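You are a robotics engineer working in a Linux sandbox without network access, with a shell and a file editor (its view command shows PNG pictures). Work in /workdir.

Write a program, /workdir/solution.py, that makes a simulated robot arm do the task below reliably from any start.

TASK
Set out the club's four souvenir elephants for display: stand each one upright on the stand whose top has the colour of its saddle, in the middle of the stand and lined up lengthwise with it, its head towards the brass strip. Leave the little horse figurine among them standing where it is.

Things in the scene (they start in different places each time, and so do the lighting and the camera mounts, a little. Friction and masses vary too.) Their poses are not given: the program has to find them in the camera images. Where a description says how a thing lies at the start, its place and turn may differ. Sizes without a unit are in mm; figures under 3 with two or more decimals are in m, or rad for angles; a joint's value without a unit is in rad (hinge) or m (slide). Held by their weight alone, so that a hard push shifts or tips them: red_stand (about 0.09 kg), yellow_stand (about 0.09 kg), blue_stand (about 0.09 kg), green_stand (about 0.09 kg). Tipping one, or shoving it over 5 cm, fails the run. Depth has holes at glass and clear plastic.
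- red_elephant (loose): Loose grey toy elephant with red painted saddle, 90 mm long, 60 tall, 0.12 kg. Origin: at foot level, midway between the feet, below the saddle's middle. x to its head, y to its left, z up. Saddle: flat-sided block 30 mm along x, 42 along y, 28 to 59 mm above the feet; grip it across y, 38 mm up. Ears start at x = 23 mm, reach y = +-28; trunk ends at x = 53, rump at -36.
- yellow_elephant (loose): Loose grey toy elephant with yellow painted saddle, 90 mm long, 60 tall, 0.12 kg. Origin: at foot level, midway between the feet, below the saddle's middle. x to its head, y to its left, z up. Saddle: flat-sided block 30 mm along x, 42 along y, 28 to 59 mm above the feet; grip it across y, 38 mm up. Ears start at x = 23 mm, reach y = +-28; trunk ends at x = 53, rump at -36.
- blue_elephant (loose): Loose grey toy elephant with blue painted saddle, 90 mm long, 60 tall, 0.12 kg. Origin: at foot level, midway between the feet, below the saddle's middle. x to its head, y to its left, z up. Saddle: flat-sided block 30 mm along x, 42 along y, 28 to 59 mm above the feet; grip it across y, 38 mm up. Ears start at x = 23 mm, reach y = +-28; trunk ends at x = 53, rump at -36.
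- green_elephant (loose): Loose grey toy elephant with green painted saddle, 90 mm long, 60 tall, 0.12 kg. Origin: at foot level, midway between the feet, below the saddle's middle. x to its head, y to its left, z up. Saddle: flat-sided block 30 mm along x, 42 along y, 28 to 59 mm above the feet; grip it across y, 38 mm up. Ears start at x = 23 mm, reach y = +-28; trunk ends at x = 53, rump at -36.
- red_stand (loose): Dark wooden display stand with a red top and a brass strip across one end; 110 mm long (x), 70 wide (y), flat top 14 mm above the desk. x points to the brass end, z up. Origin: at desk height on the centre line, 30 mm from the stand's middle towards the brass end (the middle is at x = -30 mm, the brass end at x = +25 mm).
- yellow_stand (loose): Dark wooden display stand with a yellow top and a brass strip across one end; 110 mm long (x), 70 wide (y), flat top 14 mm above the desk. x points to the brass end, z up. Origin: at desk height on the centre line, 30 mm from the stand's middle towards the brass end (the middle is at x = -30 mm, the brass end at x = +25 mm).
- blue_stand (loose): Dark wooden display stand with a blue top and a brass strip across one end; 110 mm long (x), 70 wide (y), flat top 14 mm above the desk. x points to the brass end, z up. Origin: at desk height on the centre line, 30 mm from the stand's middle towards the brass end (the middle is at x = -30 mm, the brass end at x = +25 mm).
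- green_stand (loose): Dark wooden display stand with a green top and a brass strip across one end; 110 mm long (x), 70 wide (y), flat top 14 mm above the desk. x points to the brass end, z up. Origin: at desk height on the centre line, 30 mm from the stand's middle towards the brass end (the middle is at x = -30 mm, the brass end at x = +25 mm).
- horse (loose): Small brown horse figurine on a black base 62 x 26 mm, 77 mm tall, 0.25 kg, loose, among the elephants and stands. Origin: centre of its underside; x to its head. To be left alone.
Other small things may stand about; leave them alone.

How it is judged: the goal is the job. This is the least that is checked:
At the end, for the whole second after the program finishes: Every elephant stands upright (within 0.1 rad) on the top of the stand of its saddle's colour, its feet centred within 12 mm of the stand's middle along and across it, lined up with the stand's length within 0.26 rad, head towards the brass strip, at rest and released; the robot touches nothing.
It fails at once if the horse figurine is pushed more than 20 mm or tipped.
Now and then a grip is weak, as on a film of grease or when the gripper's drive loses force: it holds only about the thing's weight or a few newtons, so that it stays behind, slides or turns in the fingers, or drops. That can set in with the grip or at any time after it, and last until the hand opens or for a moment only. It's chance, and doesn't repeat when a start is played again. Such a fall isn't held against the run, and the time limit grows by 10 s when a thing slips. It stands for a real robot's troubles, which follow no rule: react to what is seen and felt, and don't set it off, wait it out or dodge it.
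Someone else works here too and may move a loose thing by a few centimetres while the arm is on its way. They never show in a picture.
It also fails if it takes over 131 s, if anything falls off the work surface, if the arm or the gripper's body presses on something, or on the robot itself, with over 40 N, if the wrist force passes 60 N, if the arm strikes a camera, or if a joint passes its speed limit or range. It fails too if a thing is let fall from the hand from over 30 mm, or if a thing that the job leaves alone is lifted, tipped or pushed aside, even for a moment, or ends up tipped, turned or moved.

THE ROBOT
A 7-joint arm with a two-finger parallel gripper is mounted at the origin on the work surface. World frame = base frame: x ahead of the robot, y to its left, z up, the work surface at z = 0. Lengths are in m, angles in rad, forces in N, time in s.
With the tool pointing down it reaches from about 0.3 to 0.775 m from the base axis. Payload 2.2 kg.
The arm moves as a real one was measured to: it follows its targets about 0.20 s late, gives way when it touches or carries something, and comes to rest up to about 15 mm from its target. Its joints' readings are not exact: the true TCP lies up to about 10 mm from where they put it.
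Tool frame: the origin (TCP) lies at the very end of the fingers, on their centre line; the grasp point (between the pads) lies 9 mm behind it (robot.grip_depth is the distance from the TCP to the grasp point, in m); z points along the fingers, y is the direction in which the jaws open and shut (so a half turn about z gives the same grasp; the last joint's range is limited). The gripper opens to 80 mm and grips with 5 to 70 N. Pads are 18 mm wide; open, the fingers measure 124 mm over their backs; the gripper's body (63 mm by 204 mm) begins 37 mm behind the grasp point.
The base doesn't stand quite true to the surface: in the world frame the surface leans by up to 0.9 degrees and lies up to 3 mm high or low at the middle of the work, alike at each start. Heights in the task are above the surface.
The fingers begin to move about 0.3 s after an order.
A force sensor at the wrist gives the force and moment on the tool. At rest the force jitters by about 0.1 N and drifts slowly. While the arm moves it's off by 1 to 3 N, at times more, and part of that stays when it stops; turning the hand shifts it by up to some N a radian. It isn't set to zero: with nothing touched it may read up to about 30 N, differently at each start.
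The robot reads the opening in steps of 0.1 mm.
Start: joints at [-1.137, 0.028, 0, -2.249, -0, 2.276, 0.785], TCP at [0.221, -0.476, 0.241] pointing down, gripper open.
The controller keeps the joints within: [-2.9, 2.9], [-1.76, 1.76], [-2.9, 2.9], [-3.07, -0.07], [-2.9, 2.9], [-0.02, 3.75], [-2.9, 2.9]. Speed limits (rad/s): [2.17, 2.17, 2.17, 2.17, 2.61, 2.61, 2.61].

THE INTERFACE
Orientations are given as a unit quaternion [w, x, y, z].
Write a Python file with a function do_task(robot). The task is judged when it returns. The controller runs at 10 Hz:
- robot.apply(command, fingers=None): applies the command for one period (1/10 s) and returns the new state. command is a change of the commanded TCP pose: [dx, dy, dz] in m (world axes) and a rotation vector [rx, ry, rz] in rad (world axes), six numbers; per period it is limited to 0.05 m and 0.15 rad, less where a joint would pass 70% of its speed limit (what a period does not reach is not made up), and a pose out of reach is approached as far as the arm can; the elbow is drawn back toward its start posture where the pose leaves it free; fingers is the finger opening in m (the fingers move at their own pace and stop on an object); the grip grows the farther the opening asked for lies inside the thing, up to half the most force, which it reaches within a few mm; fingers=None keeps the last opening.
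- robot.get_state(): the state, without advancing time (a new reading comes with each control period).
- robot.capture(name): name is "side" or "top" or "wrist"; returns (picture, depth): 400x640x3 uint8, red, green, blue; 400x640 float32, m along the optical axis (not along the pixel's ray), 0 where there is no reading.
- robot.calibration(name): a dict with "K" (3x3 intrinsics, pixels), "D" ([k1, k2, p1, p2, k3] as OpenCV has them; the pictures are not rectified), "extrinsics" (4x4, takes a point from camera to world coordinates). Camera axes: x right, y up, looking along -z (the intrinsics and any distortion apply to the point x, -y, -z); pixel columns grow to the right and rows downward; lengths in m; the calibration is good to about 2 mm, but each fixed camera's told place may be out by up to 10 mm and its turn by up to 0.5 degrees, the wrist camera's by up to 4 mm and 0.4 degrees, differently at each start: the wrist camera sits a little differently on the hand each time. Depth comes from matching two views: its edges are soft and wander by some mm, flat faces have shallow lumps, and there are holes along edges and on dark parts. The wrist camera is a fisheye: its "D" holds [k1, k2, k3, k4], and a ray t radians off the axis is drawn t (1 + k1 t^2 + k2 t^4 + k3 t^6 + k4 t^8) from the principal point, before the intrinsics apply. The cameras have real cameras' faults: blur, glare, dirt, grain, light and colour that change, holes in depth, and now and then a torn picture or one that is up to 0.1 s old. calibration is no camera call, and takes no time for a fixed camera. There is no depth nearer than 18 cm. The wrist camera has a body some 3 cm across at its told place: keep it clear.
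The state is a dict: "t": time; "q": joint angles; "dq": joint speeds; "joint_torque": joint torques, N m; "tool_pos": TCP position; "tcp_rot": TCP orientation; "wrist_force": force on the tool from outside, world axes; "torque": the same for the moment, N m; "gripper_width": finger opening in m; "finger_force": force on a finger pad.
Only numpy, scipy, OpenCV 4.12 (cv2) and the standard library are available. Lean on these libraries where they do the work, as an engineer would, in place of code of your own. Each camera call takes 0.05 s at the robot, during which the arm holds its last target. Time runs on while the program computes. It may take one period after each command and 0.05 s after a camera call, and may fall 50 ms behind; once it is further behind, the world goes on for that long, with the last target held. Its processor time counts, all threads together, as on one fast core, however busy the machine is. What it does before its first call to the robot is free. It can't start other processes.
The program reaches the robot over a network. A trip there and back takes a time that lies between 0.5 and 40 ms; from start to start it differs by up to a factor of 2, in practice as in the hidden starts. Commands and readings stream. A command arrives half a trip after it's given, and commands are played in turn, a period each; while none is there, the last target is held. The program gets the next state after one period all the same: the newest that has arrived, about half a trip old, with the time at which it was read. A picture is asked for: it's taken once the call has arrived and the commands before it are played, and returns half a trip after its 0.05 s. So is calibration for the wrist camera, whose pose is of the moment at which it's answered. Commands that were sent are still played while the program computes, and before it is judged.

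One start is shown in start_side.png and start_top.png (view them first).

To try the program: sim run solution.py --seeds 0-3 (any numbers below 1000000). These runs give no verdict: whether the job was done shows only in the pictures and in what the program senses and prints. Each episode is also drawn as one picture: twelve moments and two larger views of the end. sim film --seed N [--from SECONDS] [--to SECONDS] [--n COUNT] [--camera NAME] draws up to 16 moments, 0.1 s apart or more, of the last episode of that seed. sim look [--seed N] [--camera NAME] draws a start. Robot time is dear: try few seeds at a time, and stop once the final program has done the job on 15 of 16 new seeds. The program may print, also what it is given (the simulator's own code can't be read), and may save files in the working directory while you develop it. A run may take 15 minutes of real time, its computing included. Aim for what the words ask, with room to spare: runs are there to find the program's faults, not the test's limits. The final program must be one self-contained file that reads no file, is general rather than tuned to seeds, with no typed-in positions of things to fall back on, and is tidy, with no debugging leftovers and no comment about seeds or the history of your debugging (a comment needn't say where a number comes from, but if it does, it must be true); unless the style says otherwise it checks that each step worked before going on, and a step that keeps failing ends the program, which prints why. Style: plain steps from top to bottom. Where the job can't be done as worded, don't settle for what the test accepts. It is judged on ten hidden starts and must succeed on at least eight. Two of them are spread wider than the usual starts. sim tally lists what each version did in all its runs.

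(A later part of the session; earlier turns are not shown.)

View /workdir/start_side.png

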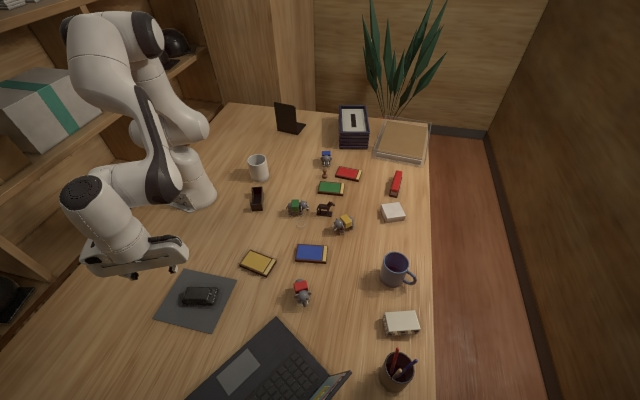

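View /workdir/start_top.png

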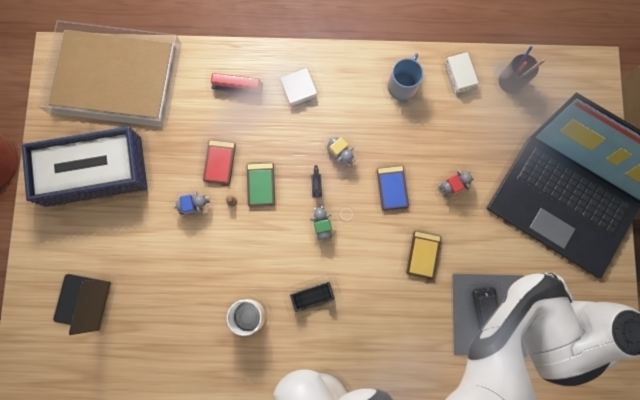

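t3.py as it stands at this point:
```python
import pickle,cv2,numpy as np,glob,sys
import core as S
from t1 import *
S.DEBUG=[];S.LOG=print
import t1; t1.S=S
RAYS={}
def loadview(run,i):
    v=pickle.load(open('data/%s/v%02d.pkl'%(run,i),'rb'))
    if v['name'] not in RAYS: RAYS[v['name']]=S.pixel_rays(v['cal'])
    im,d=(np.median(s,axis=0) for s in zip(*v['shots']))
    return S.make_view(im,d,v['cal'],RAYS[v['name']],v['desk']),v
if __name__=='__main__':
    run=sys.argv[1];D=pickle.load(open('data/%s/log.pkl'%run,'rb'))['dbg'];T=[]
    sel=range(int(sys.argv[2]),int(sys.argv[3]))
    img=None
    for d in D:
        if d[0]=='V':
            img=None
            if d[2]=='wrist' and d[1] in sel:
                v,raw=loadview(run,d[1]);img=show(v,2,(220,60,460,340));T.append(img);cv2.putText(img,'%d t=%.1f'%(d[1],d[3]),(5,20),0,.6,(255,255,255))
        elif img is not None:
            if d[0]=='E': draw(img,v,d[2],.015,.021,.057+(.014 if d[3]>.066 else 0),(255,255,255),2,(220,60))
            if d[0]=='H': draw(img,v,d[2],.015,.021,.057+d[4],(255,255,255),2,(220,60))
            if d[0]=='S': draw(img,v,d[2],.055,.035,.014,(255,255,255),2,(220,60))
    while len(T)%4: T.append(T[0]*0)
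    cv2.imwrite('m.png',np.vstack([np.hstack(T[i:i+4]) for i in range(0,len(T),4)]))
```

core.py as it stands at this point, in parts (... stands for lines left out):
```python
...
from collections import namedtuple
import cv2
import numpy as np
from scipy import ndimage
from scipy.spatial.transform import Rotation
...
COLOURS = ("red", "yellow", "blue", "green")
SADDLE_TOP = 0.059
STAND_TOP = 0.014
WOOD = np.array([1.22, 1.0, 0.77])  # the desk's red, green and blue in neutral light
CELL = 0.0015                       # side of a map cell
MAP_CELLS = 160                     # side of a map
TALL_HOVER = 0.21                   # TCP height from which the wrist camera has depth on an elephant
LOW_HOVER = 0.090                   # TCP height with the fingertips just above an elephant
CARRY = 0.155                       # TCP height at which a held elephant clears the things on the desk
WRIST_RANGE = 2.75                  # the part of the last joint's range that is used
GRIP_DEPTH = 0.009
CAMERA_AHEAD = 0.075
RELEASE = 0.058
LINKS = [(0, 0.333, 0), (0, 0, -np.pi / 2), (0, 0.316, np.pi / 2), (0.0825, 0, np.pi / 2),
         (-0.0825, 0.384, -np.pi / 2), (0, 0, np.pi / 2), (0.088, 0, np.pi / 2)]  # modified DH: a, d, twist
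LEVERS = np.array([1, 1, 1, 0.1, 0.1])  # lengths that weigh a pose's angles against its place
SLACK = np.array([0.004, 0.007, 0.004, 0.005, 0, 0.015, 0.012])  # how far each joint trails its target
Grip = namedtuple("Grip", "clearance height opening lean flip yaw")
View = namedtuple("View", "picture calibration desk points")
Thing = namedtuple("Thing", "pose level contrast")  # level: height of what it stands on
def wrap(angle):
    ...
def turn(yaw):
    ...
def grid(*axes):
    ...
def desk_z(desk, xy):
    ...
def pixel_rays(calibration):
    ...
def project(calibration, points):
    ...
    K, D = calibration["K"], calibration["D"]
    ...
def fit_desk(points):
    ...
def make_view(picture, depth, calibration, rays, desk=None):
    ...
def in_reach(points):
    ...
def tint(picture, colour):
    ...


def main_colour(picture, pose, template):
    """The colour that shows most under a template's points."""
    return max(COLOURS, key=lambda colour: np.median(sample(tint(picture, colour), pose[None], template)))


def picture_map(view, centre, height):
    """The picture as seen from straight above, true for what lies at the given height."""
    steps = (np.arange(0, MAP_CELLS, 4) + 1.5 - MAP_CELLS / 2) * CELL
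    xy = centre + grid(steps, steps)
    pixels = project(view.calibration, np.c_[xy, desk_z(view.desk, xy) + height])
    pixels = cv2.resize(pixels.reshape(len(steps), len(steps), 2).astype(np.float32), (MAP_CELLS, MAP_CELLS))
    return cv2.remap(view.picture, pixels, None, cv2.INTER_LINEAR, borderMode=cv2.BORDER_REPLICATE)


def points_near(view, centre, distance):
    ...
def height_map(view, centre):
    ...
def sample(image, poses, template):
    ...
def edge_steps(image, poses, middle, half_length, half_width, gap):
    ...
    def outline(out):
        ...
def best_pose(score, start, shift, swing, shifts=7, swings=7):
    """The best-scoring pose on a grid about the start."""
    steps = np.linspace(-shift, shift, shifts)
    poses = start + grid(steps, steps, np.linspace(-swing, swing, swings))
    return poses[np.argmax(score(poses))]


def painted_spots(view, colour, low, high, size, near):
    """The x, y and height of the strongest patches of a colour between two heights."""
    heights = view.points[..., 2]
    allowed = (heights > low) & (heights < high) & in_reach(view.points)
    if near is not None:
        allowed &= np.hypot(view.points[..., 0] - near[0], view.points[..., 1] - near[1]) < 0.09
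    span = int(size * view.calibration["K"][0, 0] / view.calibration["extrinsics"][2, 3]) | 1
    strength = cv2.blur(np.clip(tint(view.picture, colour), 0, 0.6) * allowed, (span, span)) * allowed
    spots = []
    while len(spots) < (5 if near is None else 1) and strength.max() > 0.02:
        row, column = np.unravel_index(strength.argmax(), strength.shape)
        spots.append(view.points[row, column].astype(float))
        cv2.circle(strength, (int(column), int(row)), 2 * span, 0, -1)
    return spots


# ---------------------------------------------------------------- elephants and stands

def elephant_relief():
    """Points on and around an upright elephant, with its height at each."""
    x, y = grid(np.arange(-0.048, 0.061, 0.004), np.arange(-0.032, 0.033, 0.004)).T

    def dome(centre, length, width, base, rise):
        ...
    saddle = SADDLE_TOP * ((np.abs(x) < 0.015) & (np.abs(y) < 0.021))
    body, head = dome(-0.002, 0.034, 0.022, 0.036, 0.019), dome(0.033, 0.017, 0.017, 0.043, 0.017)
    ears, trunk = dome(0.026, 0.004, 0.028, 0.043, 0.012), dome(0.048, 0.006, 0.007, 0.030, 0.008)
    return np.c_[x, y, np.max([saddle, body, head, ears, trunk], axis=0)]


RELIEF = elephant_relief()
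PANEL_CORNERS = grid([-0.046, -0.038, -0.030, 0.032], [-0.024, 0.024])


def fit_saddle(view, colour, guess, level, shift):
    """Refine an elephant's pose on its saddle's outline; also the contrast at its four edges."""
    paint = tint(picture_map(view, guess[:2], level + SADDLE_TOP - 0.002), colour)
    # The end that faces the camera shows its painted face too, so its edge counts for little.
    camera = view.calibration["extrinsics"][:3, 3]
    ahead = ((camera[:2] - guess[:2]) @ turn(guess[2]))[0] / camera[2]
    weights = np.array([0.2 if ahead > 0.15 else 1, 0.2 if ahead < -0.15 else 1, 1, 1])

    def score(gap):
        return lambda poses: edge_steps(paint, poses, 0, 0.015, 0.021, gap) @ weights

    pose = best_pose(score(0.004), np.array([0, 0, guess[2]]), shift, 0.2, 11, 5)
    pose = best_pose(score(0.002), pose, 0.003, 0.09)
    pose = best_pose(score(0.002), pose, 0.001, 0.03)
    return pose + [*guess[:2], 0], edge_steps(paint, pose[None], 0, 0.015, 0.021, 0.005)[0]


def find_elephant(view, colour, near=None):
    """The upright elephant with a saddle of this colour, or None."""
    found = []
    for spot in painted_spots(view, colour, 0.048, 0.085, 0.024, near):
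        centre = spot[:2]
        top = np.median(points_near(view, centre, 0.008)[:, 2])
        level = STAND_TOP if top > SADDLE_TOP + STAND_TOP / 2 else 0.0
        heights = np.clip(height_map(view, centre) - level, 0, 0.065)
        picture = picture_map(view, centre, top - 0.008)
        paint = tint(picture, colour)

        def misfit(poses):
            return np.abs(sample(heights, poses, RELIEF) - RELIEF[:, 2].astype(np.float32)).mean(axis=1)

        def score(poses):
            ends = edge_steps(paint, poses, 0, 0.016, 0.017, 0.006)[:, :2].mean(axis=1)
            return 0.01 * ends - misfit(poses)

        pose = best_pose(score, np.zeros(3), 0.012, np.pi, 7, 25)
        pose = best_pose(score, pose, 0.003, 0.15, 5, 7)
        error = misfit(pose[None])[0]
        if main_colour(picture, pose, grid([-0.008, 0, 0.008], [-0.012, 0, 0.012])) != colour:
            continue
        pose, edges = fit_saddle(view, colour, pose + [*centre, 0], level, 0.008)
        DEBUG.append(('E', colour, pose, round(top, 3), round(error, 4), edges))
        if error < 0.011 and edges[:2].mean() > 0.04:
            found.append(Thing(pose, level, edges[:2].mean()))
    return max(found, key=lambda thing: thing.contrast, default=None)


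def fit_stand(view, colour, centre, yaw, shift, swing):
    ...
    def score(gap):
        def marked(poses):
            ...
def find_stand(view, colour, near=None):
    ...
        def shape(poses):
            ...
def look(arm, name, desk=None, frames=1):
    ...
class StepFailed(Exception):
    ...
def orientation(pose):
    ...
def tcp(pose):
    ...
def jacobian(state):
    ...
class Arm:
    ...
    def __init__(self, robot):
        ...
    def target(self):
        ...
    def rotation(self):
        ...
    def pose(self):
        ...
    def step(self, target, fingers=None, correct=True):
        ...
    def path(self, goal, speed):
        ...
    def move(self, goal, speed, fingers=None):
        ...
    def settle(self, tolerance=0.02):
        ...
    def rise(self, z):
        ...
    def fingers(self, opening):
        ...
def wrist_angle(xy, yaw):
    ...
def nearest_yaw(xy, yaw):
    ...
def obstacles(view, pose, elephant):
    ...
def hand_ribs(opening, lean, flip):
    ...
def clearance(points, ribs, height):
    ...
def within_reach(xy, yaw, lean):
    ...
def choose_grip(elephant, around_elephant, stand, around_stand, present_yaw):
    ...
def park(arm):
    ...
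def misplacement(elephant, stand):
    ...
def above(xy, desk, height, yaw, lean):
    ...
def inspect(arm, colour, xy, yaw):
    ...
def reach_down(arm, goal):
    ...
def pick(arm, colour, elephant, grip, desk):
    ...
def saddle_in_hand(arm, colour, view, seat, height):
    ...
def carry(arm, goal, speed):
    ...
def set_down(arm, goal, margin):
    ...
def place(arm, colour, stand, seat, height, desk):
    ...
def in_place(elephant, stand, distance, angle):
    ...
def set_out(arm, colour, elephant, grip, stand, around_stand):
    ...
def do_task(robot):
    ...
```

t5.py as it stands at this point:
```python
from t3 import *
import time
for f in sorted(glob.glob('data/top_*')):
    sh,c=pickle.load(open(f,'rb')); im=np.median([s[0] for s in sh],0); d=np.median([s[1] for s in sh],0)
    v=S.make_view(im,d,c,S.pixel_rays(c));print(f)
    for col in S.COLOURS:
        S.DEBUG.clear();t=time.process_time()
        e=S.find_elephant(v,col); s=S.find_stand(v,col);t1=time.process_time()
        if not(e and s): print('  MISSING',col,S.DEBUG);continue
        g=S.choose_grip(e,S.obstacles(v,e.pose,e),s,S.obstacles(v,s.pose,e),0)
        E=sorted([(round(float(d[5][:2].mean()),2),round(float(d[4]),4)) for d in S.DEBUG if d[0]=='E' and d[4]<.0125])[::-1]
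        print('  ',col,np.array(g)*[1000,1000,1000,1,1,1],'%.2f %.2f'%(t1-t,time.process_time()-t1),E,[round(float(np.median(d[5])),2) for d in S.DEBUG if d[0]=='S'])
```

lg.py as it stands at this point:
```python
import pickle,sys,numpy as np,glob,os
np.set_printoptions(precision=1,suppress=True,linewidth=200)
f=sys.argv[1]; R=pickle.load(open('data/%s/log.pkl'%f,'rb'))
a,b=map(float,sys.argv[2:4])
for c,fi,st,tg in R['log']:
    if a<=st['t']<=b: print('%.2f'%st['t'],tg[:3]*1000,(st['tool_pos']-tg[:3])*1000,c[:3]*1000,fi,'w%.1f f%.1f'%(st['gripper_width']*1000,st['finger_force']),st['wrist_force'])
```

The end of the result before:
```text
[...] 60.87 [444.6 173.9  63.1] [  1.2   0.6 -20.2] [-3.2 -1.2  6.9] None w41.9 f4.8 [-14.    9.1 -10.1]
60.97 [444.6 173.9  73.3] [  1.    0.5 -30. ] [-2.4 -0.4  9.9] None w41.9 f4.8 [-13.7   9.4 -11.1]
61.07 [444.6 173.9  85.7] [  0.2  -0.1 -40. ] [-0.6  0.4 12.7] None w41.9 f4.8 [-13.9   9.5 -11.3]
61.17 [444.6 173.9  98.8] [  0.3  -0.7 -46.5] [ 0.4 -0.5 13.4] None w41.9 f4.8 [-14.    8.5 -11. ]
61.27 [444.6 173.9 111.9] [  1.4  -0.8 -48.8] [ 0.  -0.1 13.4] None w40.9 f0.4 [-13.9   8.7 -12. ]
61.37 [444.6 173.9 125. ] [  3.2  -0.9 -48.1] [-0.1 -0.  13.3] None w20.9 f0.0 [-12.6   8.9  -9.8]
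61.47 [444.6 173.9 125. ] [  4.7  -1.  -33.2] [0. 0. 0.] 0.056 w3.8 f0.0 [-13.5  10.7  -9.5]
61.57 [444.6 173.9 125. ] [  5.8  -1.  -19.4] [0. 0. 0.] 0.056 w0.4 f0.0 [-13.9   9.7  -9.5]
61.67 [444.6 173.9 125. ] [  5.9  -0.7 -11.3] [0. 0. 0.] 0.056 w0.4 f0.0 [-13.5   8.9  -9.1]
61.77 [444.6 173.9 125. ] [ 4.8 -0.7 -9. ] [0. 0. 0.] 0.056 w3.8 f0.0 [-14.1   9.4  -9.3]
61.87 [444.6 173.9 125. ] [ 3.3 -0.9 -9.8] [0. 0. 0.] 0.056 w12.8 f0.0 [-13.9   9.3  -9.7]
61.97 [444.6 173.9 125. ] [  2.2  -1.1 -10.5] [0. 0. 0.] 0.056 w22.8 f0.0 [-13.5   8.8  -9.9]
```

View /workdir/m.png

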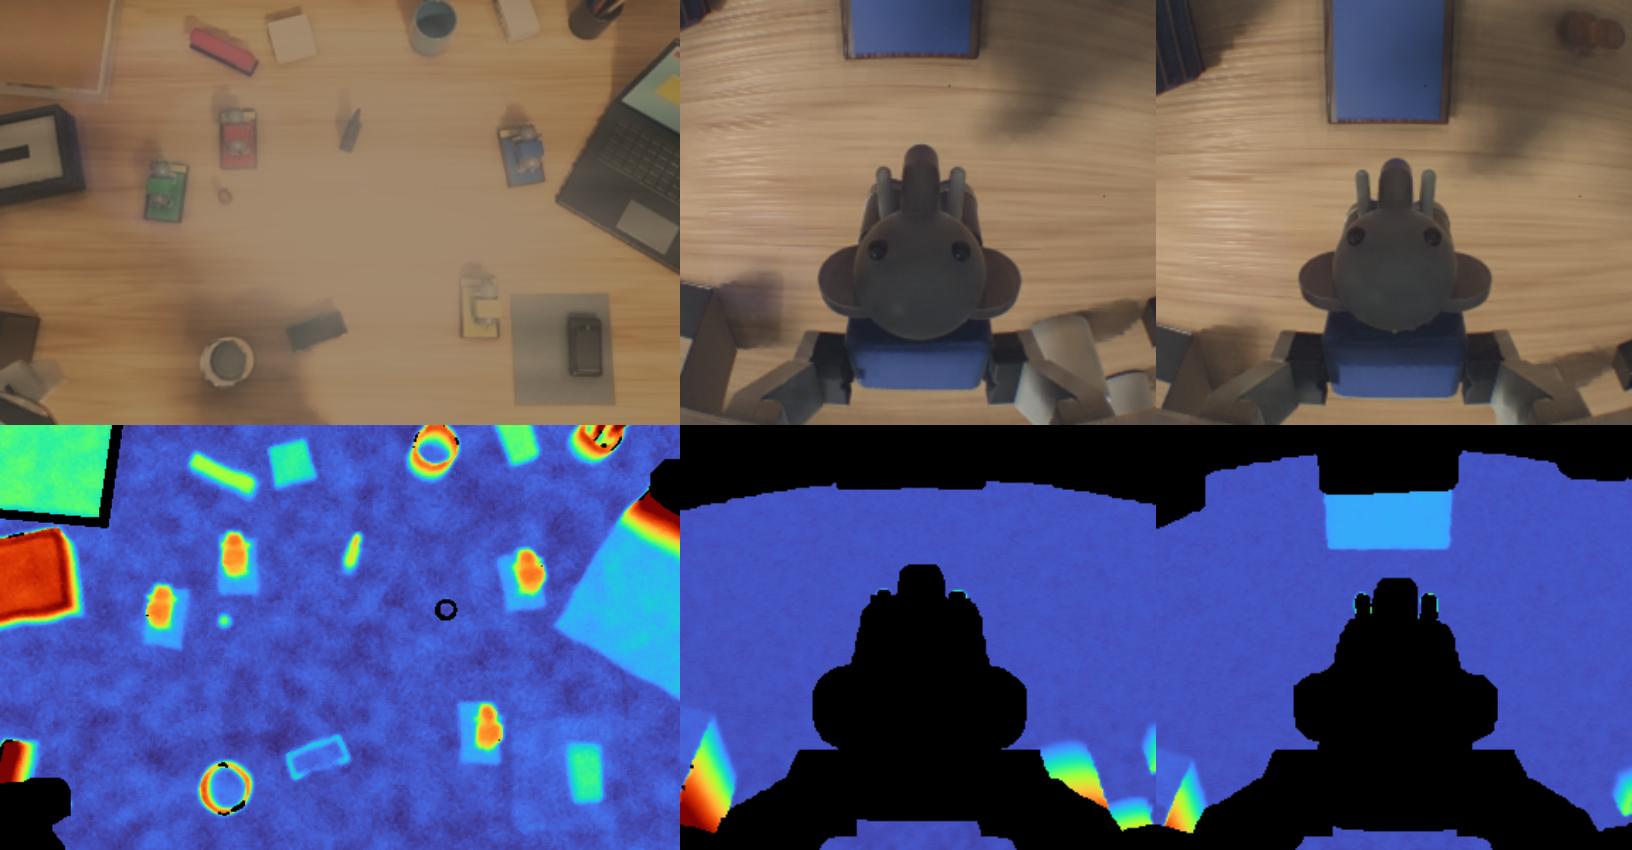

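```bash
cd /workdir; python3 - <<'E'
s=open('core.py').read()
a=s.index("def tint("); b=s.index("def picture_map(")
s=s[:a]+'''def tints(picture):
    """For each colour, how strongly every pixel shows it: about 0 for grey, 0.3 for the paint."""
    red, green, blue = cv2.split(np.log(picture + 0.3))
    warm, sunny = red - green, (red + green) / 2 - blue
    return {"red": warm - 0.4 * np.abs(sunny), "yellow": sunny - 1.5 * np.abs(warm - 0.04),
            "blue": -sunny, "green": np.minimum(sunny, 0) - warm}


'''+s[b:]
a=s.index("def painted_spots("); b=s.index("# ---------------------------------------------------------------- elephants and stands")
s=s[:a]+'''def raised_spots(view, low, high, size, near):
    """The places of the most compact, colourful patches between two heights."""
    x, y, heights = cv2.split(view.points)
    level = (heights > low) & (heights < high) & in_reach(view.points)
    span = int(size * view.calibration["K"][0, 0] / view.calibration["extrinsics"][2, 3]) | 1
    paint = np.clip(np.maximum.reduce(list(tints(view.picture).values())), 0, 0.3)
    strength = cv2.blur(level * (0.7 + paint), (span, span))
    strength -= 0.7 * cv2.blur((heights > low).astype(np.float32), (4 * span + 1, 4 * span + 1))
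    strength *= level if near is None else level & (np.hypot(x - near[0], y - near[1]) < 0.12)
    spots = []
    while len(spots) < (12 if near is None else 4) and strength.max() > 0.12:
        row, column = np.unravel_index(strength.argmax(), strength.shape)
        spots.append(view.points[row, column, :2].astype(float))
        cv2.circle(strength, (int(column), int(row)), int(1.5 * span), 0, -1)
    return spots


def name_colour(picture, pose, painted, plain):
    """The colour by which the painted points of a template differ most from its plain ones, and by how much."""
    contrast = {colour: np.median(sample(tint, pose[None], painted)) - np.median(sample(tint, pose[None], plain))
                for colour, tint in tints(picture).items()}
    return max(contrast.items(), key=lambda item: item[1])


def clearest(found):
    """Of the things found in each colour, the one that shows it best."""
    return dict(sorted(found, key=lambda item: item[1].contrast))


'''+s[b:]
s=s.replace("PANEL_CORNERS = grid([-0.046, -0.038, -0.030, 0.032], [-0.024, 0.024])\n","""SADDLE = grid([-0.008, 0, 0.008], [-0.012, 0, 0.012])
HIDE = grid([-0.024, 0.028, 0.034, 0.040], [-0.006, 0, 0.006])
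SLAB = grid(np.arange(-0.060, 0.061, 0.008), np.arange(-0.044, 0.045, 0.008))
ON_SLAB = (np.abs(SLAB) < [0.055, 0.035]).all(axis=1)
PANEL = grid([-0.046, -0.038, -0.030, 0.032], [-0.024, 0.024])
""")
s=s.replace("paint = tint(picture_map(view, guess[:2], level + SADDLE_TOP - 0.002), colour)","paint = tints(picture_map(view, guess[:2], level + SADDLE_TOP - 0.002))[colour]")
a=s.index("def find_elephant("); b=s.index("def look(")
s=s[:a]+'''def fit_elephant(view, centre):
    """The colour and pose of the upright elephant at a spot, or None if the shape there is no such thing."""
    heights = height_map(view, centre)
    top = np.percentile(sample(heights, np.zeros((1, 3)), SADDLE), 70)
    level = STAND_TOP if top > SADDLE_TOP + STAND_TOP / 2 else 0.0
    heights = np.clip(heights - level, 0, 0.065)
    picture = picture_map(view, centre, top - 0.008)
    paint = np.maximum.reduce(list(tints(picture).values()))

    def misfit(poses):
        return np.abs(sample(heights, poses, RELIEF) - RELIEF[:, 2].astype(np.float32)).mean(axis=1)

    def score(poses):
        return 0.01 * (sample(paint, poses, SADDLE).mean(axis=1) - sample(paint, poses, HIDE).mean(axis=1)) - misfit(poses)

    pose = best_pose(score, np.zeros(3), 0.020, np.pi, 9, 21)
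    pose = best_pose(score, pose, 0.004, 0.18, 5, 7)
    pose = best_pose(lambda poses: -misfit(poses), pose, 0.002, 0.06, 5, 5)
    colour, contrast = name_colour(picture, pose, SADDLE, HIDE)
    DEBUG.append(('E', colour, pose + [*centre, 0], round(top, 3), round(misfit(pose[None])[0], 4), contrast))
    if misfit(pose[None])[0] < 0.0105 and contrast > 0.03:
        return colour, Thing(pose + [*centre, 0], level, contrast)


def find_elephants(view, near=None):
    """The upright elephants by their saddles' colours."""
    return clearest(filter(None, [fit_elephant(view, spot) for spot in raised_spots(view, 0.050, 0.083, 0.033, near)]))


def fit_stand(view, centre):
    """The colour of the stand at a spot and the pose of its middle, or None if the shape there is no such thing."""
    raised = np.clip(height_map(view, centre) / STAND_TOP, 0, 1)

    def shape(poses):
        values = sample(raised, poses, SLAB)
        return values[:, ON_SLAB].mean(axis=1) - values[:, ~ON_SLAB].mean(axis=1)

    rough = best_pose(shape, np.zeros(3), 0.042, np.pi / 2, 13, 17)
    rough = best_pose(shape, rough, 0.006, 0.12)
    if shape(rough[None])[0] < 0.5:
        return None
    picture = picture_map(view, centre, STAND_TOP)
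    colour, _ = name_colour(picture, rough, PANEL, SLAB[~ON_SLAB])
    paint, light = tints(picture)[colour], np.log(picture.max(axis=2) + 0.12)
    marks = paint + 0.5 * light

    def markings(poses, gap=0.002):
        """The coloured panel and the brass strip stand out from the dark wood about them."""
        return (edge_steps(marks, poses, -0.007, 0.045, 0.030, gap).sum(axis=1)
                + edge_steps(light, poses, 0.048, 0.006, 0.033, gap).mean(axis=1))

    ways = [best_pose(lambda poses: markings(poses, 0.004), rough + [0, 0, flip], 0.006, 0.15, 5) for flip in (0, np.pi)]
    ways = np.array([best_pose(markings, pose, 0.003, 0.06) for pose in ways])
    pose = best_pose(markings, ways[markings(ways).argmax()], 0.001, 0.02)
    contrast = np.median(edge_steps(paint, pose[None], -0.007, 0.045, 0.030, 0.004))
    DEBUG.append(('S', colour, pose + [*centre, 0], round(shape(rough[None])[0], 2), markings(ways), contrast))
    if contrast > 0.03:
        return colour, Thing(np.r_[centre + pose[:2], wrap(pose[2])], 0.0, markings(pose[None])[0])


def find_stands(view, near=None):
    """The stands by their colours."""
    return clearest(filter(None, [fit_stand(view, spot) for spot in raised_spots(view, 0.008, 0.021, 0.04, near)]))


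'''+s[b:]
open('core.py','w').write(s)
E
cat > t6.py <<'E'
from t3 import *
import time,re
def tops():
    for f in sorted(glob.glob('data/top_*')):
        sh,c=pickle.load(open(f,'rb')); im=np.median([s[0] for s in sh],0); d=np.median([s[1] for s in sh],0)
        yield f,S.make_view(im,d,c,S.pixel_rays(c))
    for r in ('3dea17_0','9d0838_0','367b6d_2','c70bfd_0','14ac32_0'):
        D=pickle.load(open('data/%s/log.pkl'%r,'rb'))['dbg']
        for d in [d for d in D if d[0]=='V' and d[2]=='top'][1:3]: yield (r,d[3]),loadview(r,d[1])[0]
T=[]
for f,v in tops():
    S.DEBUG.clear();t=time.process_time();E=S.find_elephants(v);St=S.find_stands(v)
    print(f,'%.2f'%(time.process_time()-t),len(E),len(St),'E',[(d[1][0],round(float(d[4])*1000,1),round(float(d[5]),2)) for d in S.DEBUG if d[0]=='E' and d[4]<.012],'\n      S',[(d[1][0],round(float(d[3]),2),np.round(d[4],1).tolist().__repr__()[:0]+'%.1f/%.1f'%tuple(d[4]),round(float(d[5]),2)) for d in S.DEBUG if d[0]=='S'])
    for c in E:
        if E[c].level and c in St: print('        ',c,S.misplacement(E[c],St[c]))
    img=show(v,1.35,(150,90,500,310));T.append(img)
    for e in E.values(): draw(img,v,e.pose,.015,.021,.059+e.level,(255,255,255),1.35,(150,90))
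    for s in St.values(): draw(img,v,s.pose,.055,.035,.014,(255,255,255),1.35,(150,90))
while len(T)%4: T.append(T[0]*0)
cv2.imwrite('m.png',np.vstack([np.hstack(T[i:i+4]) for i in range(0,len(T),4)]))
E
OMP_NUM_THREADS=1 python3 t6.py
```

View /workdir/m.png

```text
data/top_14ac32.pkl 0.81 4 4 E [('g', 6.3, 0.36), ('b', 7.2, 0.43), ('y', 6.0, 0.44), ('r', 6.8, 0.43)] 
      S [('y', 0.73, '1.2/0.8', 0.17), ('g', 0.76, '1.5/0.8', 0.32), ('r', 0.71, '1.0/0.6', 0.19), ('b', 0.71, '1.5/0.8', 0.38), ('y', 0.73, '1.2/0.8', 0.17), ('b', 0.71, '1.5/0.8', 0.38), ('r', 0.71, '1.0/0.5', 0.19), ('g', 0.77, '1.6/0.8', 0.32)]
data/top_367b6d.pkl 1.04 4 4 E [('y', 6.5, 0.36), ('r', 5.9, 0.21), ('b', 7.7, 0.39), ('g', 6.1, 0.29)] 
      S [('y', 0.74, '1.2/0.8', 0.18), ('r', 0.68, '0.8/0.4', 0.16), ('g', 0.74, '1.1/0.6', 0.25), ('b', 0.72, '0.9/0.5', 0.25), ('y', 0.75, '1.2/0.8', 0.18), ('g', 0.74, '1.1/0.6', 0.25), ('r', 0.68, '0.8/0.4', 0.17), ('b', 0.51, '0.3/0.3', 0.07), ('b', 0.69, '0.9/0.5', 0.25), ('b', 0.51, '0.3/0.3', 0.08)]
data/top_3dea17.pkl 0.68 4 4 E [('r', 6.8, 0.3), ('y', 6.2, 0.25), ('g', 6.1, 0.28), ('b', 6.9, 0.17)] 
      S [('r', 0.64, '0.6/0.3', 0.14), ('g', 0.72, '0.8/0.4', 0.2), ('b', 0.71, '0.8/0.4', 0.21), ('y', 0.74, '0.7/0.6', 0.08), ('b', 0.7, '0.8/0.4', 0.21), ('g', 0.68, '0.8/0.6', 0.2), ('y', 0.74, '0.7/0.6', 0.08), ('r', 0.59, '0.6/0.4', 0.14)]
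data/top_638252.pkl 0.68 4 4 E [('b', 6.2, 0.49), ('g', 6.0, 0.49), ('y', 6.7, 0.45), ('r', 6.3, 0.5)] 
      S [('b', 0.75, '2.0/1.1', 0.49), ('y', 0.77, '1.3/0.8', 0.17), ('g', 0.7, '1.7/0.9', 0.35), ('r', 0.75, '1.3/0.7', 0.26), ('y', 0.78, '1.3/0.8', 0.17), ('b', 0.73, '2.1/1.1', 0.49), ('g', 0.7, '1.7/0.9', 0.35), ('r', 0.75, '1.3/0.7', 0.26)]
data/top_729a07.pkl 0.65 4 4 E [('b', 6.4, 0.49), ('y', 6.0, 0.52), ('r', 6.2, 0.38), ('g', 6.3, 0.42)] 
      S [('r', 0.73, '1.3/0.6', 0.26), ('y', 0.71, '1.2/0.8', 0.13), ('y', 0.71, '1.2/0.8', 0.13), ('b', 0.7, '2.1/1.0', 0.49), ('g', 0.7, '1.7/0.9', 0.33), ('r', 0.73, '1.3/0.6', 0.26), ('b', 0.69, '2.1/1.0', 0.49), ('g', 0.69, '1.7/0.9', 0.33)]
data/top_9d0838.pkl 0.57 4 4 E [('y', 6.8, 0.65), ('r', 6.2, 0.92), ('g', 6.1, 0.71), ('b', 5.7, 0.72)] 
      S [('y', 0.77, '2.0/1.4', 0.17), ('b', 0.73, '3.2/1.8', 0.85), ('r', 0.69, '2.1/1.0', 0.5), ('y', 0.77, '2.0/1.4', 0.16), ('g', 0.67, '3.1/1.8', 0.61), ('b', 0.73, '3.2/1.8', 0.84), ('r', 0.7, '2.1/1.0', 0.49), ('g', 0.67, '3.1/1.8', 0.61)]
data/top_ba632d.pkl 0.67 4 4 E [('y', 7.2, 0.53), ('r', 6.5, 0.48), ('b', 5.8, 0.51), ('g', 7.5, 0.39)] 
      S [('y', 0.72, '1.1/0.8', 0.11), ('r', 0.7, '1.2/0.6', 0.25), ('b', 0.78, '1.6/1.0', 0.39), ('y', 0.73, '1.1/0.8', 0.12), ('g', 0.7, '1.4/0.8', 0.31), ('r', 0.7, '1.2/0.6', 0.25), ('b', 0.77, '1.6/0.9', 0.39), ('g', 0.7, '1.4/0.8', 0.31)]
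data/top_bdf322.pkl 0.78 4 4 E [('y', 6.9, 0.46), ('b', 6.4, 0.5), ('g', 6.5, 0.45), ('r', 5.3, 0.51)] 
      S [('b', 0.79, '2.2/1.1', 0.54), ('y', 0.71, '1.2/0.8', 0.06), ('g', 0.69, '1.7/0.9', 0.35), ('y', 0.71, '1.2/0.8', 0.06), ('r', 0.66, '1.3/0.7', 0.27), ('g', 0.69, '1.7/0.9', 0.35), ('r', 0.66, '1.3/0.7', 0.27), ('b', 0.79, '2.2/1.1', 0.54), ('y', 0.69, '0.0/0.1', 0.01)]
data/top_c70bfd.pkl 0.66 4 4 E [('y', 6.7, 0.49), ('b', 6.4, 0.47), ('r', 6.7, 0.46), ('g', 6.5, 0.38)] 
      S [('r', 0.74, '1.2/0.6', 0.23), ('y', 0.73, '1.2/0.8', 0.15), ('b', 0.68, '1.8/1.0', 0.42), ('g', 0.69, '1.5/1.0', 0.3), ('y', 0.73, '1.2/0.8', 0.16), ('b', 0.69, '1.8/0.9', 0.42), ('r', 0.74, '1.2/0.6', 0.23), ('g', 0.69, '1.5/1.0', 0.3)]
data/top_cfd970.pkl 0.58 4 4 E [('r', 6.3, 0.41), ('y', 6.4, 0.36), ('b', 6.6, 0.45), ('g', 6.5, 0.33)] 
      S [('r', 0.7, '1.3/0.7', 0.25), ('b', 0.7, '1.8/0.8', 0.4), ('y', 0.74, '1.4/0.9', 0.16), ('y', 0.74, '1.4/0.9', 0.16), ('r', 0.69, '1.3/0.7', 0.25), ('g', 0.76, '1.2/0.7', 0.22), ('b', 0.7, '1.8/0.8', 0.4), ('g', 0.76, '1.2/0.7', 0.22)]
data/top_eb3929.pkl 0.76 4 4 E [('b', 7.4, 0.42), ('y', 6.1, 0.47), ('r', 5.7, 0.48), ('g', 6.6, 0.27)] 
      S [('b', 0.71, '1.5/0.7', 0.34), ('r', 0.75, '0.9/0.5', 0.17), ('g', 0.74, '1.4/0.7', 0.31), ('y', 0.65, '1.2/0.8', 0.15), ('g', 0.74, '1.5/0.7', 0.31), ('r', 0.76, '0.9/0.5', 0.17), ('b', 0.71, '1.4/0.7', 0.34), ('y', 0.66, '1.2/0.8', 0.15)]
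data/top_fbaf90.pkl 0.74 4 4 E [('r', 6.7, 0.33), ('b', 7.0, 0.33), ('y', 7.6, 0.43), ('g', 6.8, 0.38)] 
      S [('y', 0.7, '1.1/0.7', 0.2), ('b', 0.75, '1.3/0.6', 0.39), ('g', 0.74, '1.5/0.8', 0.3), ('r', 0.67, '1.2/0.5', 0.23), ('y', 0.71, '1.1/0.7', 0.2), ('r', 0.68, '1.2/0.5', 0.24), ('g', 0.74, '1.5/0.8', 0.3), ('b', 0.74, '1.3/0.6', 0.39)]
('3dea17_0', 78.875) 1.11 4 4 E [('r', 6.2, 0.21), ('y', 6.0, 0.08), ('g', 6.2, 0.19), ('b', 7.1, 0.23), ('b', 11.8, 0.04)] 
      S [('y', 0.72, '0.3/0.1', 0.04), ('r', 0.67, '0.2/0.1', 0.07), ('g', 0.64, '0.3/0.1', 0.11), ('y', 0.7, '0.3/0.1', 0.05), ('b', 0.6, '0.2/0.1', 0.1)]
         yellow [ 0.001 -0.011  0.013]
         green [ 0.006  0.006 -0.014]
         red [0.005 0.003 0.043]
         blue [ 0.005 -0.004  0.016]
('3dea17_0', 84.5) 1.03 4 3 E [('y', 6.2, 0.06), ('r', 6.6, 0.19), ('g', 6.5, 0.21), ('b', 7.0, 0.17), ('b', 11.8, 0.05)] 
      S [('y', 0.71, '0.2/0.1', 0.03), ('g', 0.66, '0.3/0.1', 0.11), ('r', 0.64, '0.2/0.1', 0.05), ('b', 0.59, '0.2/0.1', 0.07), ('y', 0.71, '0.2/0.1', 0.03)]
         blue [ 0.005 -0.007 -0.076]
         red [0.005 0.002 0.037]
         green [0.003 0.004 0.106]
('9d0838_0', 56.8667) 0.91 4 4 E [('b', 6.1, 0.74), ('r', 6.8, 0.86), ('y', 6.6, 0.54), ('g', 6.7, 0.77)] 
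      S [('y', 0.79, '1.8/1.3', 0.16), ('y', 0.8, '1.8/1.3', 0.19), ('g', 0.67, '2.4/1.4', 0.54), ('r', 0.67, '1.3/0.6', 0.44), ('b', 0.7, '2.3/1.7', 0.73)]
         blue [0.007 0.001 0.013]
         green [ 0.008 -0.002  0.063]
         red [ 0.007  0.006 -0.08 ]
('9d0838_0', 67.9667) 0.80 4 4 E [('g', 6.6, 0.78), ('r', 6.6, 0.79), ('b', 5.9, 0.8), ('y', 6.6, 0.64)] 
      S [('y', 0.79, '2.9/2.0', 0.34), ('y', 0.79, '2.9/2.0', 0.33), ('r', 0.63, '1.5/0.8', 0.39), ('g', 0.63, '2.7/1.5', 0.57), ('b', 0.72, '2.3/1.4', 0.75)]
         green [ 0.009 -0.001 -0.044]
         red [ 0.01   0.005 -0.013]
         blue [ 0.007  0.002 -0.053]
('367b6d_2', 94.475) 0.65 4 4 E [('r', 6.1, 0.39), ('y', 6.8, 0.34), ('g', 5.7, 0.38), ('b', 7.1, 0.31)] 
      S [('r', 0.66, '0.7/0.3', 0.19), ('g', 0.78, '1.0/0.5', 0.27), ('y', 0.66, '0.8/0.5', 0.1), ('b', 0.76, '0.6/0.3', 0.17), ('b', 0.51, '0.4/0.3', 0.08), ('y', 0.66, '0.8/0.5', 0.1), ('b', 0.5, '0.2/0.3', 0.08)]
         blue [ 0.004  0.002 -0.103]
         yellow [ 0.004 -0.007  0.041]
         green [ 0.004 -0.005  0.03 ]
         red [ 0.007 -0.001 -0.033]
('c70bfd_0', 73.2333) 0.63 4 4 E [('r', 6.8, 0.45), ('y', 6.2, 0.43), ('b', 5.9, 0.4), ('g', 6.4, 0.39)] 
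      S [('r', 0.66, '0.8/0.4', 0.23), ('y', 0.73, '1.1/0.6', 0.2), ('b', 0.63, '1.1/0.5', 0.3), ('g', 0.67, '1.0/0.6', 0.26), ('b', 0.64, '1.1/0.5', 0.3), ('y', 0.56, '0.1/0.1', 0.01)]
         green [ 0.005 -0.003 -0.071]
         blue [-0.001 -0.01   0.007]
         yellow [ 0.009 -0.002  0.081]
         red [ 0.008 -0.005  0.038]
('14ac32_0', 71.4583) 0.65 4 4 E [('y', 5.6, 0.43), ('r', 6.3, 0.4), ('b', 5.9, 0.41), ('g', 6.3, 0.42)] 
      S [('r', 0.7, '0.9/0.4', 0.19), ('g', 0.72, '1.4/0.6', 0.3), ('b', 0.64, '1.1/0.5', 0.3), ('y', 0.73, '1.0/0.7', 0.16), ('b', 0.64, '1.1/0.5', 0.3)]
         red [ 0.008 -0.002  0.032]
         blue [-0.001 -0.006 -0.019]
         green [ 0.006  0.005 -0.017]
         yellow [ 0.004 -0.001 -0.096]
```

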